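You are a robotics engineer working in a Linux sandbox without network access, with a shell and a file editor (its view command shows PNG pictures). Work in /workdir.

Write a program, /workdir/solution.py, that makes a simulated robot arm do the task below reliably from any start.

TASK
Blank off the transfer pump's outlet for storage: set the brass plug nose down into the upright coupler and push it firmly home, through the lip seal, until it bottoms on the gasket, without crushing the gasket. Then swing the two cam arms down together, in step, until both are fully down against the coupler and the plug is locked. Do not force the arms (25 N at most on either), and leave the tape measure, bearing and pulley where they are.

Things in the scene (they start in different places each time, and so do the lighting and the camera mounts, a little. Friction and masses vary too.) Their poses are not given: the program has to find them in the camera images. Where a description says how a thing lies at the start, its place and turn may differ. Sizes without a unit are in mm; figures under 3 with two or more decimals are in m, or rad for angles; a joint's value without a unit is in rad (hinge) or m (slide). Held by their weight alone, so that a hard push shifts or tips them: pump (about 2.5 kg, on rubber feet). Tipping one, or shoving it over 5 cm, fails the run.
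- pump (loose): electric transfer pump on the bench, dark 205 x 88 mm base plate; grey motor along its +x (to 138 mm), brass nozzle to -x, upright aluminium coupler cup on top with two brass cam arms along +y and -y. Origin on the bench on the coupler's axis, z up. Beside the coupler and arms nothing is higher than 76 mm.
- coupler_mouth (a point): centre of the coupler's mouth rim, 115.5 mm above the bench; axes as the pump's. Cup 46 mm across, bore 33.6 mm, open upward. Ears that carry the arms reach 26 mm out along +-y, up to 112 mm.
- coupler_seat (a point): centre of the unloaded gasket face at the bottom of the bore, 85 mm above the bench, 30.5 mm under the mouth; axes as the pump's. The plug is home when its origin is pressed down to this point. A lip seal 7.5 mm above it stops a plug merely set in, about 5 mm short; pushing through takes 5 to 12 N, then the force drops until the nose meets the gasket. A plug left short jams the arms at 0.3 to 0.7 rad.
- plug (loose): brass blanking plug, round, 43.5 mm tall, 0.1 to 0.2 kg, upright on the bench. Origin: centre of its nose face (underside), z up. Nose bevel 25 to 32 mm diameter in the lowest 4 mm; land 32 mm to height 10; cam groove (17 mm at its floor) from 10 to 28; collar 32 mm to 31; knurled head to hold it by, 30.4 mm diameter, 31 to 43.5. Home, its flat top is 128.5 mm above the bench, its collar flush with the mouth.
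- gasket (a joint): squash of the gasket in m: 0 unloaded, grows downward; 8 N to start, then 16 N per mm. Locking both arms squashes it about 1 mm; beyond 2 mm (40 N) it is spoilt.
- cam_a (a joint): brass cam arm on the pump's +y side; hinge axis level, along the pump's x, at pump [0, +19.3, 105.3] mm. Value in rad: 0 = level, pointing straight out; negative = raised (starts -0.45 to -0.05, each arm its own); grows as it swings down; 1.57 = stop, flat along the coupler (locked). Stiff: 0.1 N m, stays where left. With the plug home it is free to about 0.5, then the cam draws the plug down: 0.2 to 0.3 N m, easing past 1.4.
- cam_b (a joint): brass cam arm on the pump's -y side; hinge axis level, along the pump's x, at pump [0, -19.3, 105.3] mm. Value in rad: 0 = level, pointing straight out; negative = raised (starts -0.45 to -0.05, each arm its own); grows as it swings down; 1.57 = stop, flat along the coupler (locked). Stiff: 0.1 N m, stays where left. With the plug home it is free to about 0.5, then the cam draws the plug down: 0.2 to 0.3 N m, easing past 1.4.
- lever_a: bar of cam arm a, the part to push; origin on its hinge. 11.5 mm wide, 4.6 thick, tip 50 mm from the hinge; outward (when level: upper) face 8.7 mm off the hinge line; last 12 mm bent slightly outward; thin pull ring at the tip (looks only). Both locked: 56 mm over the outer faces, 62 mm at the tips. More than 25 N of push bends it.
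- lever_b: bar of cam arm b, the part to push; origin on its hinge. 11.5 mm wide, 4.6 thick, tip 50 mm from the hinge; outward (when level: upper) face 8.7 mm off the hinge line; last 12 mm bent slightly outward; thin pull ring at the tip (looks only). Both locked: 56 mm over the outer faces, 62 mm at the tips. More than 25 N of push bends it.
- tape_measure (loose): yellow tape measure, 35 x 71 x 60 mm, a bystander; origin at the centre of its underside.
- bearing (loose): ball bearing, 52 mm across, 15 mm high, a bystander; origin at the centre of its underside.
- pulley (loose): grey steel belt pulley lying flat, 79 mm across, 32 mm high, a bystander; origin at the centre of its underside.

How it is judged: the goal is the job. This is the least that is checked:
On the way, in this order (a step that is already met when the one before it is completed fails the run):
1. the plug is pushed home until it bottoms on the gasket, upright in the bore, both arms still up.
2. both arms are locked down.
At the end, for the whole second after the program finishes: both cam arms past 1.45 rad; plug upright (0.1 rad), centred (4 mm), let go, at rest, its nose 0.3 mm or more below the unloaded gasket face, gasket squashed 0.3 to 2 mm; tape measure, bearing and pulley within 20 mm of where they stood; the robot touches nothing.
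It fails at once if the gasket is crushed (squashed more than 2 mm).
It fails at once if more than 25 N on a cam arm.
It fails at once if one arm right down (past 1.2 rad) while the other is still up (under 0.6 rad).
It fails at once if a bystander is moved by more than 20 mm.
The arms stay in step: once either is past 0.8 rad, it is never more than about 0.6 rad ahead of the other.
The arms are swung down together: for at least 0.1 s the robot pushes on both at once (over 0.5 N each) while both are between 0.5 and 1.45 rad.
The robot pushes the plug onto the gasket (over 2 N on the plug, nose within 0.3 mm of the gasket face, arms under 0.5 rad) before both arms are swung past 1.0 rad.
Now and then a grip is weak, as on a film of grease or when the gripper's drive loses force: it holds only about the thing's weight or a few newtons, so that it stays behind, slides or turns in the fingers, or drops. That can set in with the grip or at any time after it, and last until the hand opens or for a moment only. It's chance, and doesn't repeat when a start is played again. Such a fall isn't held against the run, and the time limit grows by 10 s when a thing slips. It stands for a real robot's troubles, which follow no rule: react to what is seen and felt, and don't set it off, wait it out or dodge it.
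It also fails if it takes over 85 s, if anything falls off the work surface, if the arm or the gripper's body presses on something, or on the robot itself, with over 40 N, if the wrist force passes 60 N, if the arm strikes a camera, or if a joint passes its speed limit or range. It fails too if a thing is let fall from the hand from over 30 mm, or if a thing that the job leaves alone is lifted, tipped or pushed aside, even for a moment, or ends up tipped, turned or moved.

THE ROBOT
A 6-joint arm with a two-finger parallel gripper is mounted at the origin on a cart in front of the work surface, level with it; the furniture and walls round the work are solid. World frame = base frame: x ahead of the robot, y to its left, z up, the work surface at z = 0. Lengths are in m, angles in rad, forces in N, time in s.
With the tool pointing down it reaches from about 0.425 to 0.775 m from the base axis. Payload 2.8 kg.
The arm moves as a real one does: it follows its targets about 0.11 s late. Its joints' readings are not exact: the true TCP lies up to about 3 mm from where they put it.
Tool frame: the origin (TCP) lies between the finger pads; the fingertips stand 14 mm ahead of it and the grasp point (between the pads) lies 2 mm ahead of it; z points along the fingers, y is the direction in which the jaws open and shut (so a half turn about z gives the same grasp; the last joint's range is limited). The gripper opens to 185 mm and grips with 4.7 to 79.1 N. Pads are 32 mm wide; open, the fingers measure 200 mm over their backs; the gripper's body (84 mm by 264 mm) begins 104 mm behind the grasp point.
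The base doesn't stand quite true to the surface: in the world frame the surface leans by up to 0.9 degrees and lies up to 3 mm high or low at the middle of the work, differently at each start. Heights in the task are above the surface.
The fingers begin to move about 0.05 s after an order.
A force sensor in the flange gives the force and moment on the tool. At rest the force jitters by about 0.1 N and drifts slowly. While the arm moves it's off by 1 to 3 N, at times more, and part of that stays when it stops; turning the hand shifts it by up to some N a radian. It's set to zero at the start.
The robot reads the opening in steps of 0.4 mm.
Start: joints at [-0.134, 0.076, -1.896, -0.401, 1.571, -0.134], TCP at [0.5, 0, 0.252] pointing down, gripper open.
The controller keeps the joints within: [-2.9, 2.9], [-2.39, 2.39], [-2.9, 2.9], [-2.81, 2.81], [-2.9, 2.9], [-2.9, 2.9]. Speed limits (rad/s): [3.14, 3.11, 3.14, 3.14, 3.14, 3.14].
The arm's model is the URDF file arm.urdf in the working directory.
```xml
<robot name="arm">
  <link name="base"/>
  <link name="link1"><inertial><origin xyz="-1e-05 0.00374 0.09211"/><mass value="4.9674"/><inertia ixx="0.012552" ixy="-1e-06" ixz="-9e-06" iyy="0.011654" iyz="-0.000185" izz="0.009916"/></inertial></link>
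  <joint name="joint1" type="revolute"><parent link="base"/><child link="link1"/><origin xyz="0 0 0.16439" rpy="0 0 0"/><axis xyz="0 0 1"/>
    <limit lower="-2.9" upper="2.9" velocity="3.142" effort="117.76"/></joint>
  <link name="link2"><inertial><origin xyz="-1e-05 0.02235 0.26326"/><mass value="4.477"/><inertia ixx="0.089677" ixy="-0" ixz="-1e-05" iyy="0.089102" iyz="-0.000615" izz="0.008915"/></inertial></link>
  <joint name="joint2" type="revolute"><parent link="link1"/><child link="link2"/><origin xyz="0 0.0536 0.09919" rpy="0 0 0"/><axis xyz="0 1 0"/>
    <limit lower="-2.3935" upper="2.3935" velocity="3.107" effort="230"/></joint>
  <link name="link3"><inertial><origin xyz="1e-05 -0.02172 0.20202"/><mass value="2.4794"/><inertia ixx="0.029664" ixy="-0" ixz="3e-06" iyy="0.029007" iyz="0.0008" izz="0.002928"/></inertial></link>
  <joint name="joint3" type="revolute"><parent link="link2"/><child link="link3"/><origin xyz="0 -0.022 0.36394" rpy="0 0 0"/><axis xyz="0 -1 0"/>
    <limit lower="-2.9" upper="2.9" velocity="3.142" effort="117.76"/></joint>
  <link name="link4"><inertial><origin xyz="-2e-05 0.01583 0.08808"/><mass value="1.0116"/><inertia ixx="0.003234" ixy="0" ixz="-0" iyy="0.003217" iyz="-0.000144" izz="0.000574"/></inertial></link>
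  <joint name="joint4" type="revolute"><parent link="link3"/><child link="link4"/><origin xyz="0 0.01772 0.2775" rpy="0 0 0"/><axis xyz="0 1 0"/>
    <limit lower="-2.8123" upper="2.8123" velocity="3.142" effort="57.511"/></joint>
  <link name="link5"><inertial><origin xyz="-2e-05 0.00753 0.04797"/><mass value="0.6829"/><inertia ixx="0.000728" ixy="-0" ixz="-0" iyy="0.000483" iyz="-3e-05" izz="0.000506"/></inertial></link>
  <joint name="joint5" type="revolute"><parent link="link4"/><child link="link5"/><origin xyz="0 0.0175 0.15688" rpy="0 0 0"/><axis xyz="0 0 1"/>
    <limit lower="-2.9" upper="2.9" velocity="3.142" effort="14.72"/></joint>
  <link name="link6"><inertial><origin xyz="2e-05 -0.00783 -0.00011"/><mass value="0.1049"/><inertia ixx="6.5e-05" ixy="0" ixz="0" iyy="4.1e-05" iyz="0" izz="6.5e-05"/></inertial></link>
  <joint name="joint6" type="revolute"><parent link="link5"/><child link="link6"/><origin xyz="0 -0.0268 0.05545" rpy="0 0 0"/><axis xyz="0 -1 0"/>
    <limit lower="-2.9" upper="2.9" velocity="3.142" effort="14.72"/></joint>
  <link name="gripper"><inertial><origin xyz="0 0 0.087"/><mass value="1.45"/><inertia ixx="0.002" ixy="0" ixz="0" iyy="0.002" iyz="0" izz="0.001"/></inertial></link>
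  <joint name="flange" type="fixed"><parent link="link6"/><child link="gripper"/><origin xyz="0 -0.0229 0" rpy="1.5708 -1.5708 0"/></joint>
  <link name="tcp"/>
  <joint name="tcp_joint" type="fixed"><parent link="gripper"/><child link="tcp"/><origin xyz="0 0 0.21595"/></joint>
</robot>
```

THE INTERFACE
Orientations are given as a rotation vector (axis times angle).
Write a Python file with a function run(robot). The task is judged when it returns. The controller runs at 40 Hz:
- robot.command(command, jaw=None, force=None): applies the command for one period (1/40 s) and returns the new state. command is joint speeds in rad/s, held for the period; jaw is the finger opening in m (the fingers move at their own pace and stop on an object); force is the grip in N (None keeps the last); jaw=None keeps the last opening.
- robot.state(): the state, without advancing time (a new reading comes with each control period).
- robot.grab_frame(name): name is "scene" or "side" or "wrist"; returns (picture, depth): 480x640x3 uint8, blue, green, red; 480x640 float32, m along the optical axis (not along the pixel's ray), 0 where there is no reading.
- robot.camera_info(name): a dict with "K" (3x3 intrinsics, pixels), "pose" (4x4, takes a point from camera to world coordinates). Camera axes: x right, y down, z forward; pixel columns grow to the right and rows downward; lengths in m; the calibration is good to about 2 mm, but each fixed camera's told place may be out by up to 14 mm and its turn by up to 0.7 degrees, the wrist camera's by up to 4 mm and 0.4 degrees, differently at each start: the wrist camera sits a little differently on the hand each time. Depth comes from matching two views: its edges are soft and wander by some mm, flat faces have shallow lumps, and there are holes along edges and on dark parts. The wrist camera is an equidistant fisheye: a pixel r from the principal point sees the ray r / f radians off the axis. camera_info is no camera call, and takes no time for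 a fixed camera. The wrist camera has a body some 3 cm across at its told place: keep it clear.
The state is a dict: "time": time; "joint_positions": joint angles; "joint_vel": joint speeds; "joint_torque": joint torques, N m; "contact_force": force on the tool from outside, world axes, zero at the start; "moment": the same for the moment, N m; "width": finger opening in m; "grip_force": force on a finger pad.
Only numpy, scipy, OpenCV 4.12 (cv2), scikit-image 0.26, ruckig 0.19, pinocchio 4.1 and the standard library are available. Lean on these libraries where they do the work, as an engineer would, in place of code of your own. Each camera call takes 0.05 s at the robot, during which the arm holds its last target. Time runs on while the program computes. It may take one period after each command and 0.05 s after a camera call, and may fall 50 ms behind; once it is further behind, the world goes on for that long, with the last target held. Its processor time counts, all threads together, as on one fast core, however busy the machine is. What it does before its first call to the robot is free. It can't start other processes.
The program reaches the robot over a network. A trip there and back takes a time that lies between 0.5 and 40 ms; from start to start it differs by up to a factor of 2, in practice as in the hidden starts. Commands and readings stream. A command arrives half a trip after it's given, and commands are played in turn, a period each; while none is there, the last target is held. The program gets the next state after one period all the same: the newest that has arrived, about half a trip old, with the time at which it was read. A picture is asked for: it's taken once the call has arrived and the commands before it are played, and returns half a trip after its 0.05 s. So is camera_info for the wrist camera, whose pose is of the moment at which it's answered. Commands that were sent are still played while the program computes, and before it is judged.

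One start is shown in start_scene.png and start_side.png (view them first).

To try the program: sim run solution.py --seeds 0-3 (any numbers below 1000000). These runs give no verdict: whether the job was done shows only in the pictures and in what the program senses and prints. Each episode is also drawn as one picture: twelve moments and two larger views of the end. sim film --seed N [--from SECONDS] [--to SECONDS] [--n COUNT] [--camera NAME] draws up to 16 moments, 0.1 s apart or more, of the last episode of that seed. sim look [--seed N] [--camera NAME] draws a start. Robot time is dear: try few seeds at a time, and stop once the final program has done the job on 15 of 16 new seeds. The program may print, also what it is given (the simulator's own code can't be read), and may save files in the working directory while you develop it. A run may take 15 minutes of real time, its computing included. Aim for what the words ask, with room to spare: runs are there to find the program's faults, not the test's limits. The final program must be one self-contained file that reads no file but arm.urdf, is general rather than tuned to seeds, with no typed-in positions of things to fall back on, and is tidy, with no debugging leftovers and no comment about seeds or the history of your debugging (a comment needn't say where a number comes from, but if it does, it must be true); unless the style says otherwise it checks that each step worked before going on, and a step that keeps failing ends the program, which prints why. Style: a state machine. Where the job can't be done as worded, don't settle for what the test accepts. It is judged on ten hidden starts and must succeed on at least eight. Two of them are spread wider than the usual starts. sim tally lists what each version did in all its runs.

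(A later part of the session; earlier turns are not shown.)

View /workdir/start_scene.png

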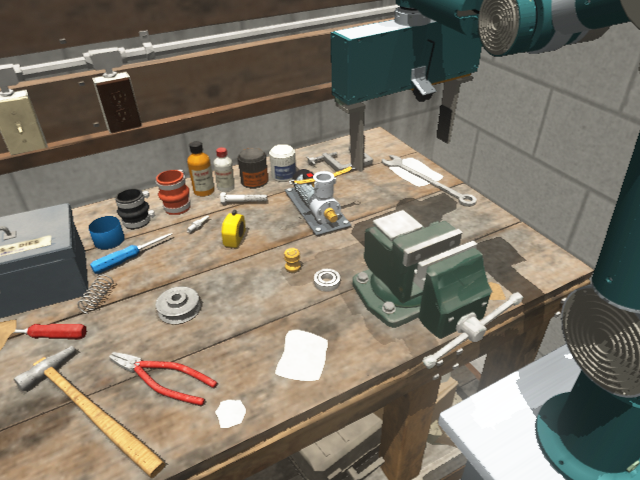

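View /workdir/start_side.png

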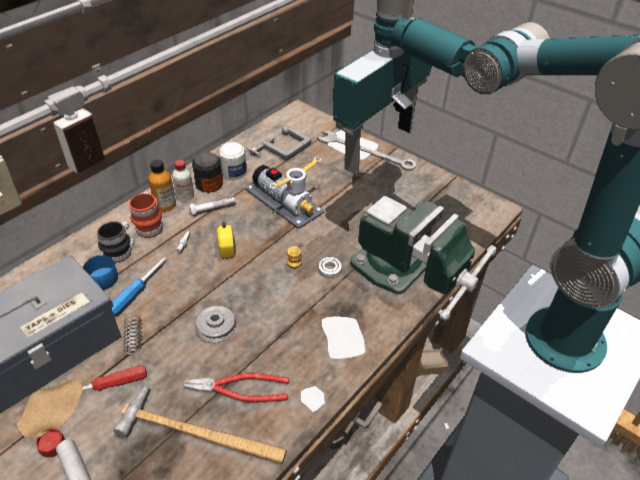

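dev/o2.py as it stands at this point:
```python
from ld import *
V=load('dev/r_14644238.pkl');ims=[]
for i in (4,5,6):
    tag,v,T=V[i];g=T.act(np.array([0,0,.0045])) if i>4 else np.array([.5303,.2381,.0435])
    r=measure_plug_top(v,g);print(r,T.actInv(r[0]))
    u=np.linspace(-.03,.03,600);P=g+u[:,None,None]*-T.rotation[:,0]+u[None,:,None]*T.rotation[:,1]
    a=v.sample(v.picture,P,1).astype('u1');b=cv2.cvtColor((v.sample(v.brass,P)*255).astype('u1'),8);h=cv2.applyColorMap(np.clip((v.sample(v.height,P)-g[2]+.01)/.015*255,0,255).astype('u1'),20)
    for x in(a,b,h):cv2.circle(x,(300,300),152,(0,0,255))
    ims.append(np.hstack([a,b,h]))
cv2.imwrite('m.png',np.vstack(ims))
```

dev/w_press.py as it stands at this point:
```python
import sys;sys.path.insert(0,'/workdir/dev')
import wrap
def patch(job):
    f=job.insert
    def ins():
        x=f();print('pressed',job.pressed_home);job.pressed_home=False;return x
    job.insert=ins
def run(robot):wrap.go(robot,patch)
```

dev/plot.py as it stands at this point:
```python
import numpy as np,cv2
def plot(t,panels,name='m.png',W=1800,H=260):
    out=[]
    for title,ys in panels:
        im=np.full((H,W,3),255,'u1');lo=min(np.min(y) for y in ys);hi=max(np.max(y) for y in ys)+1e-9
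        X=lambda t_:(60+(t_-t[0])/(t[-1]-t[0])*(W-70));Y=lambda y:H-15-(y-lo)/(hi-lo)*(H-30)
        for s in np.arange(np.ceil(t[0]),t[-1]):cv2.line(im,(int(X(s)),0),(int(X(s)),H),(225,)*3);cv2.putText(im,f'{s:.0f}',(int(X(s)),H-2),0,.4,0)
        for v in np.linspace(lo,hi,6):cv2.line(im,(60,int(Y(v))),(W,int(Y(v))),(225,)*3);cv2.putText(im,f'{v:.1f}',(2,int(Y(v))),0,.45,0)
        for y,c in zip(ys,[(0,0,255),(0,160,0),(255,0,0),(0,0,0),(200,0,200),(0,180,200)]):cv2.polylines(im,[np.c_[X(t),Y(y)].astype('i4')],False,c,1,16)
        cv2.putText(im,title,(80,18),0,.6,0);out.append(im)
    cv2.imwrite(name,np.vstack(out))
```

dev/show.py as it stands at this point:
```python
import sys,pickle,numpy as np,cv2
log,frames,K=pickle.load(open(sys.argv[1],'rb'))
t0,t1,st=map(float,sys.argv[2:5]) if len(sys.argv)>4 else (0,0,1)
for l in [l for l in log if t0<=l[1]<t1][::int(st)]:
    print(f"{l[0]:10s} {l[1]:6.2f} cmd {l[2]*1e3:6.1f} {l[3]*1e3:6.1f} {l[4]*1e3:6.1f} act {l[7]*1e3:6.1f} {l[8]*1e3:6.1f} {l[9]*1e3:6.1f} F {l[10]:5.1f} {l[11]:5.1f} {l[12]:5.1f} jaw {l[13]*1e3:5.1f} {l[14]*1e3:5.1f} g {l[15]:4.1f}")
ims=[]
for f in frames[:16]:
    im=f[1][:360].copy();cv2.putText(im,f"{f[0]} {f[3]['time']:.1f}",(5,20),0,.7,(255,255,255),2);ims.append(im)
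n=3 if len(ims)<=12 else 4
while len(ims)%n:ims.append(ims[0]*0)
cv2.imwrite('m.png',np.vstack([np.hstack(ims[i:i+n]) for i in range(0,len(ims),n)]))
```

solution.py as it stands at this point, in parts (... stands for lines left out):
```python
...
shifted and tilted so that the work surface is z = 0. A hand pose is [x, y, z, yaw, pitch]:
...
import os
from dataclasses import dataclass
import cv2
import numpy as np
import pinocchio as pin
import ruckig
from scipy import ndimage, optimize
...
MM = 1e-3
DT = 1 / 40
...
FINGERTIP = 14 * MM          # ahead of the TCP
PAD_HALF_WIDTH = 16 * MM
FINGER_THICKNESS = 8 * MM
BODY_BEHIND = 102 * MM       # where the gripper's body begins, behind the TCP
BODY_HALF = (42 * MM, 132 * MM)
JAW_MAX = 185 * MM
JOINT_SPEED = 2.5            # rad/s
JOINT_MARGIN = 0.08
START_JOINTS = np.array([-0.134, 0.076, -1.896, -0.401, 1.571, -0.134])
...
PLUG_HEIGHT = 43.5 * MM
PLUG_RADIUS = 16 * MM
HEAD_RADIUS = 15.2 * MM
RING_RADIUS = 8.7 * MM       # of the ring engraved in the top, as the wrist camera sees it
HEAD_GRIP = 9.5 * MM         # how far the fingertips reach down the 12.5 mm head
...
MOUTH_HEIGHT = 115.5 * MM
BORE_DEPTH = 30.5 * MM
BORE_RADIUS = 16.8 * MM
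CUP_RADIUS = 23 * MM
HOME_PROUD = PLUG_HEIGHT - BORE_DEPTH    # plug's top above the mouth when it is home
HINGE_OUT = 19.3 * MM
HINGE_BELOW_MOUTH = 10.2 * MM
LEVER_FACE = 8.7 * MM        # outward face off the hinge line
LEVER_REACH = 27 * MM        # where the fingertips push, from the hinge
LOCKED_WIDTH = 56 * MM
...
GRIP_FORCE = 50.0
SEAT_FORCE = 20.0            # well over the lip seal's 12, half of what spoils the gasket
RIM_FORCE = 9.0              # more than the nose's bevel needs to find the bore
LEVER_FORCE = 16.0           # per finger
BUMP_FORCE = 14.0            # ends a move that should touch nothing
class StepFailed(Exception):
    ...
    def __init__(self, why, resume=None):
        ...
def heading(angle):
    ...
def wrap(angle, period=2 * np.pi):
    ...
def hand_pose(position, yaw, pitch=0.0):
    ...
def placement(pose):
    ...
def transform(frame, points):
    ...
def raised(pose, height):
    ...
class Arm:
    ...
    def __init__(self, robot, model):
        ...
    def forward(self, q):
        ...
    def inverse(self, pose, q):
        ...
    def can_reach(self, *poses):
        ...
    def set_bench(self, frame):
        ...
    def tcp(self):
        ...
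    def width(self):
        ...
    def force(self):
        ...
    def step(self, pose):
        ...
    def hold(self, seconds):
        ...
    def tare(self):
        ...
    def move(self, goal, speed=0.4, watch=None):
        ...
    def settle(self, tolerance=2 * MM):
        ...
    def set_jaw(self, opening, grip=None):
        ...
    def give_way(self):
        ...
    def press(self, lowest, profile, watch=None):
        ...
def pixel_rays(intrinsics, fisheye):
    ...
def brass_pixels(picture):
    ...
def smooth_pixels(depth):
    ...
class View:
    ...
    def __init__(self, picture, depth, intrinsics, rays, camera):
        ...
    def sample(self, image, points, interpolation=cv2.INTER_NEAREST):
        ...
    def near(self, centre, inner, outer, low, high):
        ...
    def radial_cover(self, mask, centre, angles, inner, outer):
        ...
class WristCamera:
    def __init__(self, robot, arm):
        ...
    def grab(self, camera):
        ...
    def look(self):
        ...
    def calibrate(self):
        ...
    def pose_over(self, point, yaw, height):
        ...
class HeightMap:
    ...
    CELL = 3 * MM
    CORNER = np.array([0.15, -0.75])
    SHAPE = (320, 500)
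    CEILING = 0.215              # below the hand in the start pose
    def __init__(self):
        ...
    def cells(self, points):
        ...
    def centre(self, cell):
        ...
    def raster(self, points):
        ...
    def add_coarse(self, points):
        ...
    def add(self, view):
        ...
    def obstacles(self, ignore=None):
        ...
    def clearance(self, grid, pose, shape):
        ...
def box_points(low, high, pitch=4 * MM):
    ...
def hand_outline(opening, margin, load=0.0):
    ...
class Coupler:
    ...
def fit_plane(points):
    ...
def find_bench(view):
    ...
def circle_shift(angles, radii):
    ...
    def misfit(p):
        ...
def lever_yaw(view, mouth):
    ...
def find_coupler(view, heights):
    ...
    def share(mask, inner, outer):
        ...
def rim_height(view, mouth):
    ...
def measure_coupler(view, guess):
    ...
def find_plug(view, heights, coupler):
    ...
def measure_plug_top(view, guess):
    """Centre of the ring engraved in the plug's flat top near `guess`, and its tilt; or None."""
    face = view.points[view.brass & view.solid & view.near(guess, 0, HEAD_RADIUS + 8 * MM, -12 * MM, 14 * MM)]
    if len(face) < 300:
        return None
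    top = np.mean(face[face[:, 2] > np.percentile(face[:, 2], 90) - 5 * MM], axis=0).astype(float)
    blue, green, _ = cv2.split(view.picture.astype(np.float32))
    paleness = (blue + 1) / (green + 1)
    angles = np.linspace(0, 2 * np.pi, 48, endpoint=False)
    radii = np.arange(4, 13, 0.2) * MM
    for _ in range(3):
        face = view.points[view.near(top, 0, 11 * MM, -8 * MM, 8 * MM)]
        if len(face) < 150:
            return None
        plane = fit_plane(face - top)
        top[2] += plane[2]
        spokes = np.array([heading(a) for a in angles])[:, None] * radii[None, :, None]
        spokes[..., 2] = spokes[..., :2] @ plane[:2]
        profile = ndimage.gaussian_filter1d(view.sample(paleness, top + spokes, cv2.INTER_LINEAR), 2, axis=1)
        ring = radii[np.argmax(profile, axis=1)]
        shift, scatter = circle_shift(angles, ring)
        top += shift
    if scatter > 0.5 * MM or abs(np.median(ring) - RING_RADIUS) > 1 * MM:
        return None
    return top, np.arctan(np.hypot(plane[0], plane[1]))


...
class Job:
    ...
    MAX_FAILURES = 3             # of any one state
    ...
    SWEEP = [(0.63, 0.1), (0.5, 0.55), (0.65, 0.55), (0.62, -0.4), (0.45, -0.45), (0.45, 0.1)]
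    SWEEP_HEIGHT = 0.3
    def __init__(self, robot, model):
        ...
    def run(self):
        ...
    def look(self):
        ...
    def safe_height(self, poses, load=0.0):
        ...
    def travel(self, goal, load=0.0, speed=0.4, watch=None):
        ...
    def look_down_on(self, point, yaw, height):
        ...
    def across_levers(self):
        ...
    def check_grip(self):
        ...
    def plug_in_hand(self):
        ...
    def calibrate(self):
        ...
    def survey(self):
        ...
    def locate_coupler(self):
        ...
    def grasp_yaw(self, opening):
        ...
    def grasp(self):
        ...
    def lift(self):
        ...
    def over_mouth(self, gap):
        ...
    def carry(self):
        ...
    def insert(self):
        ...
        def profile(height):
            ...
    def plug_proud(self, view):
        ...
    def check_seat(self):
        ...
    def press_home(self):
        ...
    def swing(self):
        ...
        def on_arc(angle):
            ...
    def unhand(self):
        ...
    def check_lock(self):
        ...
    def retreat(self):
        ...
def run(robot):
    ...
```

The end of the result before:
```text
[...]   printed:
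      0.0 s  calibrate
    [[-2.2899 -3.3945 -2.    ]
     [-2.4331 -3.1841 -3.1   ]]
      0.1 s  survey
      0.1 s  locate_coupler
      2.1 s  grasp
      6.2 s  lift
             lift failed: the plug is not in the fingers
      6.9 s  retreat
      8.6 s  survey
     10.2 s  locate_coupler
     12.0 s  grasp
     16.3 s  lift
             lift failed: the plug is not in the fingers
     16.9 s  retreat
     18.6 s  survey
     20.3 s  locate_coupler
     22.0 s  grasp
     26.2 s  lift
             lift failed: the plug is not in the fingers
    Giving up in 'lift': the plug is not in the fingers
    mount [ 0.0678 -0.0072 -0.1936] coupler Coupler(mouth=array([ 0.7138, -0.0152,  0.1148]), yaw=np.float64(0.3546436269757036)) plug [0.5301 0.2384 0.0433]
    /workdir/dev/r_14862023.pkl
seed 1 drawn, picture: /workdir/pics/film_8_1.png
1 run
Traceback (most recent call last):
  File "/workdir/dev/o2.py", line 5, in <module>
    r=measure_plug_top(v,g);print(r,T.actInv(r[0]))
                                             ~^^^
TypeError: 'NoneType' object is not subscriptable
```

```bash
cd /workdir; sed -i 's/face = view.points\[view.brass & view.solid & view.near(guess/face = view.points[view.brass \& view.near(guess/' solution.py; python dev/o2.py && sim run dev/w_press.py --seeds 1
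```

```text
(array([0.5299, 0.2389, 0.0434]), np.float64(0.010877221231550554)) [ 0.0714 -0.0085  0.0521]
(array([0.5298, 0.2387, 0.0563]), np.float64(0.00826749055786966)) [ 0.0015 -0.0002  0.0044]
(array([ 0.715 , -0.0196,  0.1841]), np.float64(0.004395198006423543)) [ 0.0015 -0.0002  0.0045]
seed 1: ran (35.81 s, 0.23 s of it while the program computed)
  peaks (forces smoothed over 0.04 s; joint_speed as a share of its limit): {'wrist_N': 21.69, 'joint_speed': 0.66}
  printed:
      0.0 s  calibrate
    [[-2.2899 -3.3945 -2.    ]
     [-2.4331 -3.1841 -3.1   ]]
      0.1 s  survey
      0.1 s  locate_coupler
      2.1 s  grasp
      6.2 s  lift
           plug_in_hand (array([ 0.0004, -0.0003,  0.0045]), np.float64(0.005256533261359639)) [ 0.7138 -0.0154  0.1149]
      6.8 s  carry
           plug_in_hand (array([ 0.0004, -0.0002,  0.0045]), np.float64(0.009395271672139577)) [ 0.7138 -0.0154  0.1149]
      9.2 s  insert
    depth 0.030716925465723938 True [-6.2573  0.2991 22.4714]
    pressed True
     17.5 s  check_seat
           plug_proud 0.014449698800734129 [ 0.7127 -0.0141  0.1153]
     19.0 s  press_home
    short 0.0008480110223020865 [-4.5169 -3.4978 21.0475]
     24.7 s  check_seat
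           plug_proud 0.013956241147993764 [ 0.7131 -0.015   0.1153]
     25.6 s  swing
     32.5 s  unhand
     33.6 s  check_lock
           plug_proud 0.012486040182252911 [ 0.7136 -0.0151  0.1154]
    The plug is home and both cam arms are locked.
    mount [ 0.0678 -0.0072 -0.1936] coupler Coupler(mouth=array([ 0.7136, -0.0151,  0.1154]), yaw=np.float64(0.35480875513514754)) plug [0.5299 0.2385 0.0434]
    /workdir/dev/r_14922646.pkl
seed 1 drawn, picture: /workdir/pics/film_9_1.png
1 run
```

View /workdir/pics/film_9_1.png

```bash
cd /workdir; cat > dev/pl.py <<'E'
import sys,pickle
from plot import *
log=pickle.load(open(sys.argv[1],'rb'))[0]
t0,t1=map(float,sys.argv[2:4]);L=np.array([l[1:] for l in log if t0<=l[1]<t1],float);t=L[:,0]
plot(t,[('z cmd act',[L[:,3]*1e3,L[:,8]*1e3]),('xy cmd(r,g) act(b,k)',[(L[:,i]-L[len(L)//3,j])*1e3 for i,j in((1,1),(2,2),(6,1),(7,2))]),('F',list(L[:,9:12].T)),('jaw',[L[:,12]*1e3,L[:,13]*1e3]),('grip',[L[:,14]])],'/workdir/m.png')
E
python dev/pl.py dev/r_14922646.pkl 9 34; python dev/show.py dev/r_14922646.pkl 13.5 17 3 | cut -c11-;python dev/show.py dev/r_14922646.pkl 22 24.3 3 | cut -c11-; python dev/show.py dev/r_14922646.pkl 27 33 4 | cut -c11-; cp m.png m2.png; python dev/pl.py dev/r_14922646.pkl 9 34
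```

View /workdir/m.png

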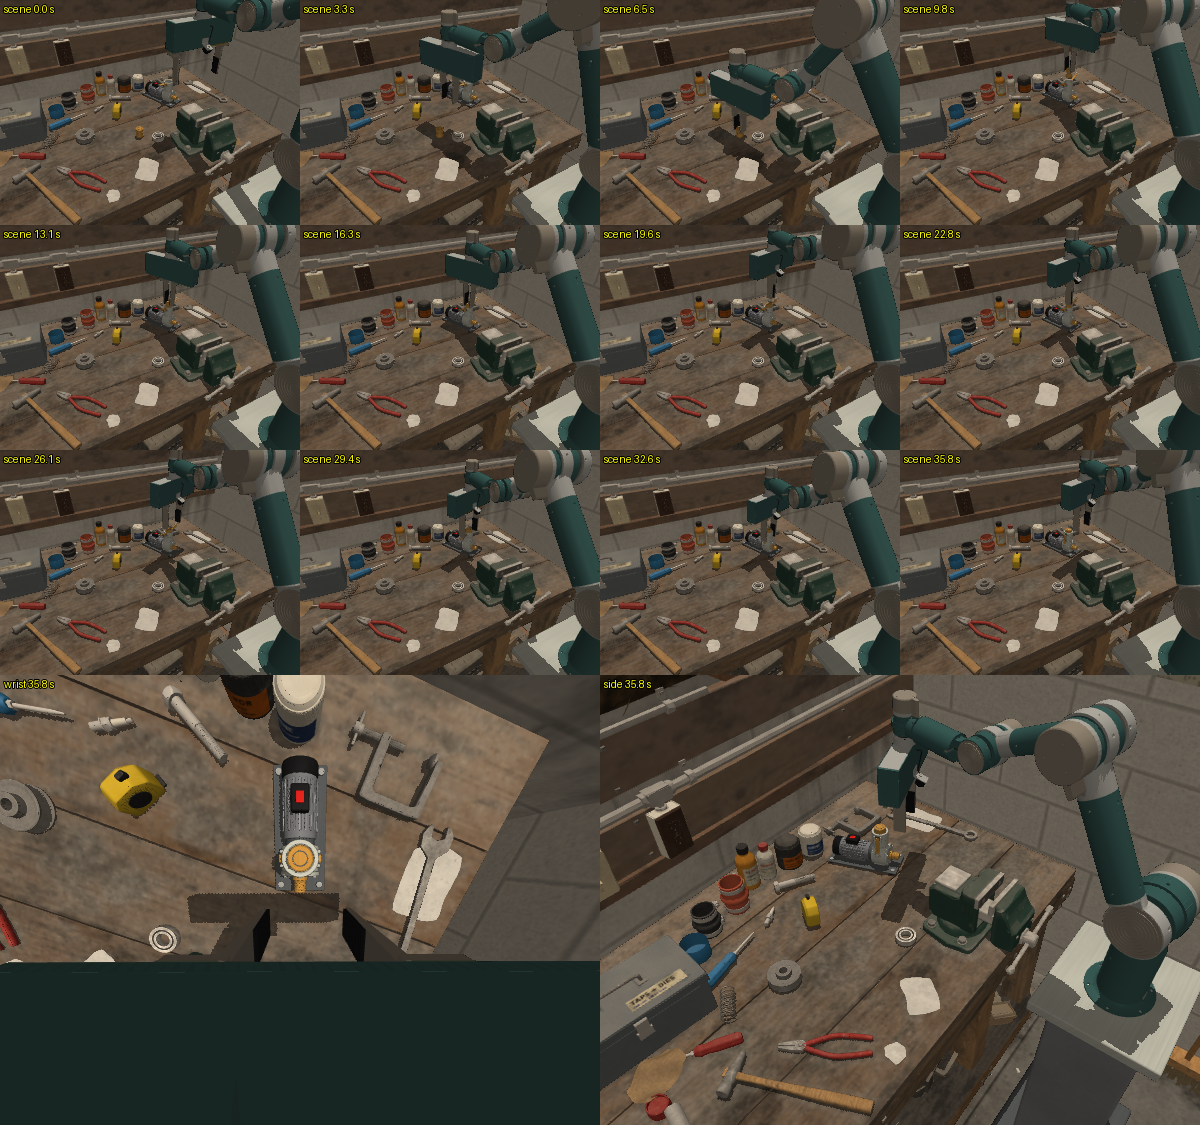

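```text
  13.51 cmd  714.1  -15.7  140.1 act  714.3  -15.7  140.5 F   0.1   0.3   0.9 jaw   0.0  29.1 g 50.0
  13.58 cmd  714.1  -15.7  139.7 act  714.3  -15.7  140.2 F  -0.1   0.0   0.4 jaw   0.0  29.1 g 50.0
  13.66 cmd  714.1  -15.7  139.4 act  714.3  -15.7  139.8 F   0.3   0.2   0.4 jaw   0.0  29.1 g 50.0
  13.73 cmd  714.1  -15.7  139.1 act  714.3  -15.7  139.5 F   0.2   0.3   0.3 jaw   0.0  29.1 g 50.0
  13.81 cmd  714.1  -15.7  138.7 act  714.3  -15.7  139.1 F   0.4   0.2  -0.0 jaw   0.0  29.1 g 50.0
  13.88 cmd  714.1  -15.7  138.4 act  714.3  -15.7  138.8 F   0.2   0.2   0.1 jaw   0.0  29.1 g 50.0
  13.96 cmd  714.1  -15.7  138.0 act  714.3  -15.7  138.5 F  -0.3   0.5   0.5 jaw   0.0  29.1 g 50.0
  14.03 cmd  714.1  -15.7  137.7 act  714.3  -15.7  138.3 F  -0.4   0.9   1.1 jaw   0.0  29.1 g 50.0
  14.11 cmd  714.1  -15.7  137.4 act  714.4  -15.7  138.0 F  -1.0   0.6   2.4 jaw   0.0  29.1 g 50.0
  14.18 cmd  714.1  -15.7  137.0 act  714.4  -15.7  137.8 F  -1.2   0.6   3.6 jaw   0.0  29.1 g 50.0
  14.26 cmd  714.1  -15.7  136.7 act  714.5  -15.7  137.6 F  -2.4   0.5   4.6 jaw   0.0  29.1 g 50.0
  14.33 cmd  714.1  -15.7  136.4 act  714.5  -15.7  137.4 F  -3.3   0.3   5.8 jaw   0.0  29.1 g 50.0
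  14.41 cmd  714.0  -15.7  136.2 act  714.5  -15.7  137.2 F  -3.8   0.6   6.5 jaw   0.0  29.1 g 50.0
  14.48 cmd  713.9  -15.7  135.9 act  714.5  -15.7  137.0 F  -3.8   0.5   6.8 jaw   0.0  29.1 g 50.0
  14.56 cmd  713.8  -15.7  135.7 act  714.5  -15.7  136.8 F  -3.3   0.4   7.0 jaw   0.0  29.1 g 50.0
  14.63 cmd  713.7  -15.7  135.4 act  714.4  -15.7  136.6 F  -2.3   0.0   6.3 jaw   0.0  29.1 g 50.0
  14.71 cmd  713.7  -15.7  135.2 act  714.4  -15.7  136.3 F  -1.6   0.6   6.2 jaw   0.0  29.1 g 50.0
  14.78 cmd  713.7  -15.6  134.9 act  714.3  -15.7  136.0 F  -0.9   0.4   6.5 jaw   0.0  29.1 g 50.0
  14.86 cmd  713.7  -15.6  134.7 act  714.3  -15.7  135.7 F  -0.4   0.7   6.4 jaw   0.0  29.1 g 50.0
  14.93 cmd  713.7  -15.6  134.4 act  714.2  -15.6  135.3 F  -0.6   1.0   6.6 jaw   0.0  29.1 g 50.0
  15.01 cmd  713.7  -15.6  134.2 act  714.1  -15.6  135.0 F   0.0   0.2   6.4 jaw   0.0  29.1 g 50.0
  15.08 cmd  713.7  -15.6  133.9 act  714.1  -15.6  134.6 F   0.3   0.3   6.5 jaw   0.0  29.1 g 50.0
  15.16 cmd  713.7  -15.6  133.7 act  714.0  -15.6  134.3 F   0.5   0.5   6.5 jaw   0.0  29.1 g 50.0
  15.23 cmd  713.7  -15.6  133.4 act  714.0  -15.6  134.0 F   0.5   0.7   6.3 jaw   0.0  29.1 g 50.0
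  15.31 cmd  713.7  -15.6  133.2 act  714.0  -15.6  133.7 F   0.9   0.7   6.0 jaw   0.0  29.1 g 50.0
  15.38 cmd  713.7  -15.6  132.9 act  713.9  -15.6  133.4 F   1.2   0.4   6.3 jaw   0.0  29.1 g 50.0
  15.46 cmd  713.7  -15.6  132.7 act  713.9  -15.6  133.1 F   1.2   0.4   6.2 jaw   0.0  29.1 g 50.0
  15.53 cmd  713.7  -15.6  132.4 act  713.9  -15.6  132.9 F   0.0   0.9   7.9 jaw   0.0  29.1 g 50.0
  15.61 cmd  713.7  -15.6  132.2 act  714.0  -15.6  132.9 F  -1.3   0.8   9.3 jaw   0.0  29.1 g 50.0
  15.68 cmd  713.6  -15.6  132.0 act  714.0  -15.6  132.9 F  -2.5   0.7  10.4 jaw   0.0  29.1 g 50.0
  15.76 cmd  713.6  -15.6  131.8 act  714.0  -15.6  132.8 F  -3.5   0.6  11.5 jaw   0.0  29.1 g 50.0
  15.83 cmd  713.5  -15.6  131.6 act  714.1  -15.7  132.8 F  -4.2   0.7  12.8 jaw   0.0  29.1 g 50.0
  15.91 cmd  713.4  -15.6  131.5 act  714.1  -15.7  132.8 F  -4.6   1.1  13.7 jaw   0.0  29.1 g 50.0
  15.98 cmd  713.2  -15.6  131.3 act  714.1  -15.7  132.7 F  -4.8   0.7  14.8 jaw   0.0  29.1 g 50.0
  16.06 cmd  713.1  -15.5  131.2 act  714.1  -15.7  132.6 F  -5.0   0.4  15.8 jaw   0.0  29.1 g 50.0
  16.13 cmd  712.9  -15.5  131.1 act  714.1  -15.7  132.5 F  -5.5   0.7  17.4 jaw   0.0  29.1 g 50.0
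  16.21 cmd  712.7  -15.5  131.0 act  714.1  -15.7  132.4 F  -5.6   0.4  18.7 jaw   0.0  29.1 g 50.0
  16.28 cmd  712.5  -15.5  131.0 act  714.1  -15.7  132.3 F  -5.6   0.5  19.7 jaw   0.0  29.1 g 50.0
  16.36 cmd  712.4  -15.5  130.9 act  714.0  -15.7  132.2 F  -5.7   0.5  21.2 jaw   0.0  29.1 g 50.0
  16.43 cmd  712.4  -15.5  130.9 act  714.1  -15.7  132.2 F  -6.1   0.5  22.5 jaw   0.0  29.1 g 50.0
  16.51 cmd  712.4  -15.5  130.9 act  714.1  -15.8  132.2 F  -6.3   0.3  22.5 jaw   0.0  29.1 g 50.0
  16.58 cmd  712.4  -15.5  130.9 act  714.1  -15.7  132.1 F  -1.7   0.6  15.9 jaw  50.0  29.8 g  5.4
  16.66 cmd  712.4  -15.5  130.9 act  712.7  -16.0  130.4 F -16.4  -3.0  13.7 jaw  50.0  39.4 g  7.0
  16.73 cmd  712.4  -15.5  130.9 act  712.2  -16.0  129.7 F   0.2  -0.8   2.4 jaw  50.0  47.6 g  0.0
  16.81 cmd  712.4  -15.5  130.9 act  712.1  -16.0  129.6 F   0.0   0.1   1.7 jaw  50.0  49.7 g  0.0
  16.88 cmd  712.4  -15.5  130.9 act  712.1  -15.9  129.6 F   0.2  -0.0   1.4 jaw  50.0  50.1 g  0.0
  16.96 cmd  712.4  -15.5  130.9 act  712.1  -16.0  129.6 F   0.2  -0.0   1.4 jaw  50.0  50.1 g  0.0
  22.00 cmd  712.7  -14.1  145.7 act  712.8  -14.1  146.1 F   0.1   0.1   0.4 jaw   4.0   3.9 g  0.0
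  22.07 cmd  712.7  -14.1  145.4 act  712.8  -14.1  145.8 F   0.3   0.2   0.4 jaw   4.0   3.9 g  0.0
  22.15 cmd  712.7  -14.1  145.0 act  712.8  -14.1  145.5 F   0.1   0.3   0.4 jaw   4.0   3.9 g  0.0
  22.23 cmd  712.7  -14.1  144.7 act  712.9  -14.1  145.2 F   0.2  -0.1   1.5 jaw   4.0   3.9 g  0.5
  22.30 cmd  712.7  -14.1  144.4 act  713.0  -14.1  145.1 F  -0.2  -0.0   2.3 jaw   4.0   3.9 g  0.9
  22.38 cmd  712.7  -14.1  144.0 act  713.2  -14.2  145.0 F  -0.4  -0.7   3.2 jaw   4.0   3.9 g  1.3
  22.45 cmd  712.7  -14.1  143.7 act  713.3  -14.2  144.9 F  -0.4  -0.9   4.1 jaw   4.0   3.9 g  2.0
  22.52 cmd  712.7  -14.1  143.4 act  713.4  -14.2  144.7 F  -0.5  -1.2   5.2 jaw   4.0   3.9 g  2.3
  22.60 cmd  712.7  -14.1  143.1 act  713.4  -14.2  144.4 F  -0.1  -0.7   5.5 jaw   4.0   3.9 g  2.4
  22.68 cmd  712.7  -14.1  142.9 act  713.4  -14.3  144.1 F  -0.0  -1.6   6.9 jaw   4.0   3.9 g  3.2
  22.75 cmd  712.7  -14.1  142.6 act  713.5  -14.3  144.1 F  -0.6  -2.1   7.5 jaw   4.0   3.9 g  3.5
  22.82 cmd  712.7  -14.1  142.4 act  713.6  -14.3  144.0 F  -0.8  -2.4   8.1 jaw   4.0   3.9 g  3.8
  22.90 cmd  712.7  -14.2  142.2 act  713.7  -14.3  144.0 F  -1.4  -2.5   9.4 jaw   4.0   3.9 g  4.4
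  22.98 cmd  712.7  -14.2  142.0 act  713.8  -14.4  144.0 F  -2.0  -2.9   9.8 jaw   4.0   3.9 g  4.8
  23.05 cmd  712.6  -14.3  141.8 act  713.8  -14.4  143.9 F  -2.2  -2.6  10.3 jaw   4.0   3.9 g  5.0
  23.12 cmd  712.6  -14.4  141.6 act  713.9  -14.4  143.9 F  -2.8  -2.9  11.6 jaw   4.0   3.9 g  5.5
  23.20 cmd  712.5  -14.5  141.4 act  713.9  -14.4  143.9 F  -2.6  -2.8  12.0 jaw   4.0   3.9 g  5.7
  23.27 cmd  712.4  -14.6  141.2 act  713.9  -14.4  143.8 F  -3.0  -2.9  12.8 jaw   4.0   3.9 g  6.1
  23.35 cmd  712.3  -14.6  141.1 act  713.9  -14.5  143.8 F  -3.4  -2.9  14.0 jaw   4.0   3.9 g  6.7
  23.43 cmd  712.2  -14.7  141.0 act  714.0  -14.5  143.7 F  -3.4  -2.8  14.6 jaw   4.0   3.9 g  7.0
  23.50 cmd  712.1  -14.8  140.8 act  714.0  -14.5  143.6 F  -3.9  -2.9  15.2 jaw   4.0   3.9 g  7.3
  23.57 cmd  712.0  -14.9  140.7 act  714.0  -14.5  143.6 F  -3.5  -3.1  16.1 jaw   4.0   3.9 g  7.8
  23.65 cmd  711.9  -15.0  140.6 act  714.0  -14.5  143.5 F  -4.3  -3.3  17.1 jaw   4.0   3.9 g  8.3
  23.73 cmd  711.8  -15.1  140.5 act  714.0  -14.5  143.4 F  -4.2  -3.2  17.7 jaw   4.0   3.9 g  8.7
  23.80 cmd  711.6  -15.2  140.4 act  714.0  -14.6  143.4 F  -4.3  -3.0  18.9 jaw   4.0   3.9 g  9.1
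  23.88 cmd  711.5  -15.3  140.4 act  714.0  -14.6  143.3 F  -4.4  -3.1  20.1 jaw   4.0   3.9 g  9.6
  23.95 cmd  711.4  -15.3  140.4 act  713.9  -14.6  143.2 F  -4.7  -2.9  21.1 jaw   4.0   3.9 g 10.4
  24.02 cmd  711.4  -15.3  140.4 act  713.9  -14.6  143.2 F  -4.4  -3.2  20.8 jaw   4.0   3.9 g 10.3
  24.10 cmd  711.4  -15.3  140.4 act  713.9  -14.6  143.2 F  -4.8  -3.5  21.0 jaw   4.0   3.9 g 10.2
  24.18 cmd  711.4  -15.3  140.4 act  713.9  -14.6  143.2 F  -4.6  -3.4  21.2 jaw   4.0   3.9 g 10.3
  24.25 cmd  711.4  -15.3  141.6 act  713.9  -14.6  143.2 F  -4.5  -3.3  20.9 jaw   4.0   3.9 g 10.2
  27.01 cmd  713.1  -15.0  163.8 act  713.2  -15.2  164.1 F  -0.0   0.1  -0.1 jaw  92.6  92.7 g  0.0
  27.11 cmd  713.1  -15.0  163.2 act  713.2  -15.1  164.0 F   0.0  -0.3   0.2 jaw  92.6  92.7 g  0.0
  27.21 cmd  713.1  -15.0  160.5 act  713.1  -15.0  163.2 F   0.2  -0.3   0.1 jaw  92.6  92.7 g  0.0
  27.31 cmd  713.1  -15.0  157.8 act  714.2  -15.1  162.1 F   0.3  -0.1   0.5 jaw  92.6  92.7 g  0.0
  27.41 cmd  713.1  -15.0  155.2 act  714.3  -15.2  159.3 F   0.1   0.4   0.6 jaw  92.6  92.7 g  0.0
  27.51 cmd  713.1  -15.0  152.5 act  713.6  -15.1  155.5 F   0.3  -0.0   0.5 jaw  92.6  92.7 g  0.0
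  27.61 cmd  713.1  -15.0  149.8 act  713.4  -15.0  152.4 F   0.5   0.3   0.6 jaw  92.6  92.7 g  0.0
  27.71 cmd  713.1  -15.0  147.2 act  713.3  -15.0  149.7 F   0.4   0.3   0.6 jaw  92.6  92.7 g  0.0
  27.81 cmd  713.1  -15.0  144.5 act  713.3  -15.0  147.0 F  -0.1   0.4   0.7 jaw  92.6  92.7 g  0.0
  27.91 cmd  713.1  -15.0  141.8 act  713.2  -15.0  144.2 F   0.1   0.3   0.1 jaw  92.6  92.7 g  0.0
  28.01 cmd  713.1  -15.0  139.2 act  713.3  -15.1  141.7 F  -0.1  -1.0   3.7 jaw  92.6  92.7 g  1.2
  28.11 cmd  713.1  -15.0  136.5 act  713.8  -15.2  139.8 F  -0.0  -1.8   4.3 jaw  92.6  92.7 g  1.4
  28.21 cmd  713.1  -15.0  133.8 act  714.0  -15.3  137.4 F   1.2  -2.7   4.4 jaw  92.6  92.7 g  1.6
  28.31 cmd  713.1  -15.1  131.2 act  713.9  -15.2  134.5 F   1.6  -2.9   4.5 jaw  92.6  92.7 g  1.8
  28.41 cmd  713.1  -15.2  128.5 act  714.0  -15.2  132.1 F  -0.7  -1.0   8.1 jaw  92.6  92.7 g  3.6
  28.51 cmd  713.1  -15.2  127.2 act  714.0  -15.1  129.7 F   0.7   0.2   8.1 jaw  93.2  92.7 g  3.8
  28.61 cmd  713.1  -15.2  125.9 act  714.0  -15.1  128.3 F  -0.1  -0.1   8.0 jaw  93.9  93.4 g  3.9
  28.71 cmd  713.1  -15.2  124.5 act  714.0  -15.1  126.9 F   0.1   0.2   6.8 jaw  94.4  94.1 g  3.6
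  28.81 cmd  713.1  -15.2  123.1 act  714.0  -15.1  125.5 F   1.0  -0.2   6.8 jaw  94.9  94.4 g  3.4
  28.91 cmd  713.1  -15.2  121.8 act  714.0  -15.1  124.1 F   0.9   0.1   6.4 jaw  95.2  94.8 g  3.3
  29.01 cmd  713.1  -15.2  120.4 act  713.9  -15.1  122.6 F   1.3   0.5   6.6 jaw  95.3  95.1 g  3.3
  29.11 cmd  713.1  -15.2  119.0 act  713.9  -15.1  121.2 F   1.4   0.4   5.9 jaw  95.3  95.5 g  3.2
  29.21 cmd  713.1  -15.2  117.6 act  713.9  -15.1  119.8 F   1.3   0.2   5.8 jaw  95.2  95.5 g  3.2
  29.31 cmd  713.1  -15.2  116.3 act  713.9  -15.1  118.4 F   0.9  -0.1   6.2 jaw  95.0  95.1 g  3.2
  29.41 cmd  713.1  -15.2  114.9 act  713.9  -15.1  117.0 F   1.2   0.2   5.7 jaw  94.6  95.1 g  3.3
  29.51 cmd  713.1  -15.2  113.5 act  713.9  -15.1  115.6 F   1.6   0.2   5.8 jaw  94.1  94.4 g  3.3
  29.61 cmd  713.2  -15.2  112.2 act  713.9  -15.1  114.2 F   2.0  -0.2   5.6 jaw  93.4  94.1 g  3.4
  29.71 cmd  713.2  -15.2  110.8 act  713.9  -15.1  112.8 F   2.4  -0.3   5.4 jaw  92.6  93.4 g  3.7
  29.81 cmd  713.2  -15.2  109.5 act  713.9  -15.1  111.4 F   2.0  -0.3   5.4 jaw  91.7  92.7 g  4.2
  29.91 cmd  713.3  -15.2  108.2 act  713.9  -15.1  110.0 F   2.1  -0.4   5.7 jaw  90.7  91.6 g  4.9
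  30.01 cmd  713.3  -15.2  107.0 act  713.9  -15.1  108.7 F   2.1  -0.1   5.9 jaw  89.6  90.9 g  4.9
  30.11 cmd  713.3  -15.2  105.8 act  713.9  -15.1  107.4 F   1.2  -0.5   6.0 jaw  88.3  89.5 g  5.6
  30.21 cmd  713.3  -15.2  104.5 act  713.9  -15.1  106.1 F   1.7   0.0   5.2 jaw  86.9  88.4 g  6.4
  30.31 cmd  713.4  -15.2  103.4 act  713.9  -15.1  104.9 F   1.6  -0.3   5.2 jaw  85.4  87.0 g  6.8
  30.41 cmd  713.4  -15.2  102.3 act  713.8  -15.1  103.7 F   2.6  -0.0   5.2 jaw  83.8  85.6 g  7.0
  30.51 cmd  713.5  -15.2  101.2 act  713.8  -15.1  102.5 F   3.1  -0.4   5.0 jaw  82.0  83.8 g  7.0
  30.61 cmd  713.5  -15.2  100.1 act  713.8  -15.1  101.3 F   2.6  -0.2   5.7 jaw  80.2  82.0 g  6.9
  30.71 cmd  713.6  -15.2   99.1 act  713.8  -15.1  100.2 F   1.8  -0.5   5.8 jaw  78.3  80.2 g  6.6
  30.81 cmd  713.6  -15.2   98.2 act  713.8  -15.1   99.2 F   1.6  -1.1   6.1 jaw  76.3  78.1 g  6.6
  30.91 cmd  713.7  -15.3   97.3 act  713.8  -15.1   98.2 F   2.1  -1.1   5.6 jaw  74.1  76.3 g  6.3
  31.01 cmd  713.7  -15.3   96.4 act  713.9  -15.1   97.3 F   1.6  -1.2   5.5 jaw  71.9  74.2 g  5.8
  31.11 cmd  713.7  -15.3   95.6 act  713.9  -15.1   96.4 F   1.4  -1.0   5.3 jaw  69.7  72.1 g  5.6
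  31.21 cmd  713.7  -15.3   94.9 act  713.9  -15.2   95.6 F   1.3  -1.0   5.5 jaw  67.3  69.6 g  5.2
  31.31 cmd  713.7  -15.3   94.2 act  713.9  -15.2   94.8 F   1.2  -1.9   5.5 jaw  64.9  67.1 g  4.9
  31.41 cmd  713.8  -15.3   93.6 act  713.9  -15.2   94.1 F   1.4  -2.0   5.8 jaw  62.4  65.0 g  4.5
  31.51 cmd  713.8  -15.4   93.0 act  713.9  -15.2   93.5 F   1.2  -1.6   5.4 jaw  59.9  62.5 g  4.1
  31.61 cmd  713.8  -15.4   92.5 act  713.9  -15.1   92.9 F   0.9  -1.1   5.6 jaw  57.3  59.6 g  3.8
  31.71 cmd  713.8  -15.4   92.1 act  713.8  -15.1   92.3 F   1.2  -0.1   5.1 jaw  55.8  57.2 g  3.5
  31.81 cmd  713.8  -15.4   92.1 act  713.8  -14.8   92.1 F  -1.7   1.5   7.1 jaw  54.9  56.1 g  9.5
  31.91 cmd  713.8  -15.4   92.1 act  713.8  -14.8   92.1 F  -0.9   1.7   7.3 jaw  54.1  55.7 g 16.0
  32.01 cmd  713.8  -15.4   92.1 act  713.8  -14.8   92.0 F  -1.1   1.3   7.4 jaw  53.3  55.7 g 16.0
  32.11 cmd  713.8  -15.3   92.1 act  713.8  -14.8   92.0 F  -1.0   1.4   7.5 jaw  52.4  55.7 g 16.0
  32.21 cmd  713.8  -15.3   92.1 act  713.8  -14.8   92.0 F  -0.9   1.5   7.5 jaw  52.0  55.7 g 16.0
  32.31 cmd  713.8  -15.3   92.1 act  713.8  -14.8   92.0 F  -1.0   1.6   7.4 jaw  52.0  55.7 g 16.0
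  32.41 cmd  713.7  -15.3   92.1 act  713.8  -14.8   92.0 F  -1.1   1.6   7.4 jaw  52.0  55.7 g 16.0
  32.51 cmd  713.7  -15.3   92.1 act  713.8  -14.8   92.0 F  -1.0   1.5   7.7 jaw  80.0  55.7 g 16.0
  32.61 cmd  713.7  -15.3   92.1 act  713.0  -14.8   90.9 F  -0.2  -0.1  -0.2 jaw  80.0  66.0 g  0.0
  32.71 cmd  713.7  -15.3   92.1 act  712.8  -14.8   90.5 F  -0.0   0.3   0.6 jaw  80.0  78.1 g  0.0
  32.81 cmd  713.7  -15.3   92.1 act  712.8  -14.8   90.5 F   0.2   0.1   0.4 jaw  80.0  79.9 g  0.0
  32.91 cmd  713.7  -15.3   92.1 act  712.8  -14.8   90.5 F   0.2   0.1   0.4 jaw  80.0  79.9 g  0.0
```

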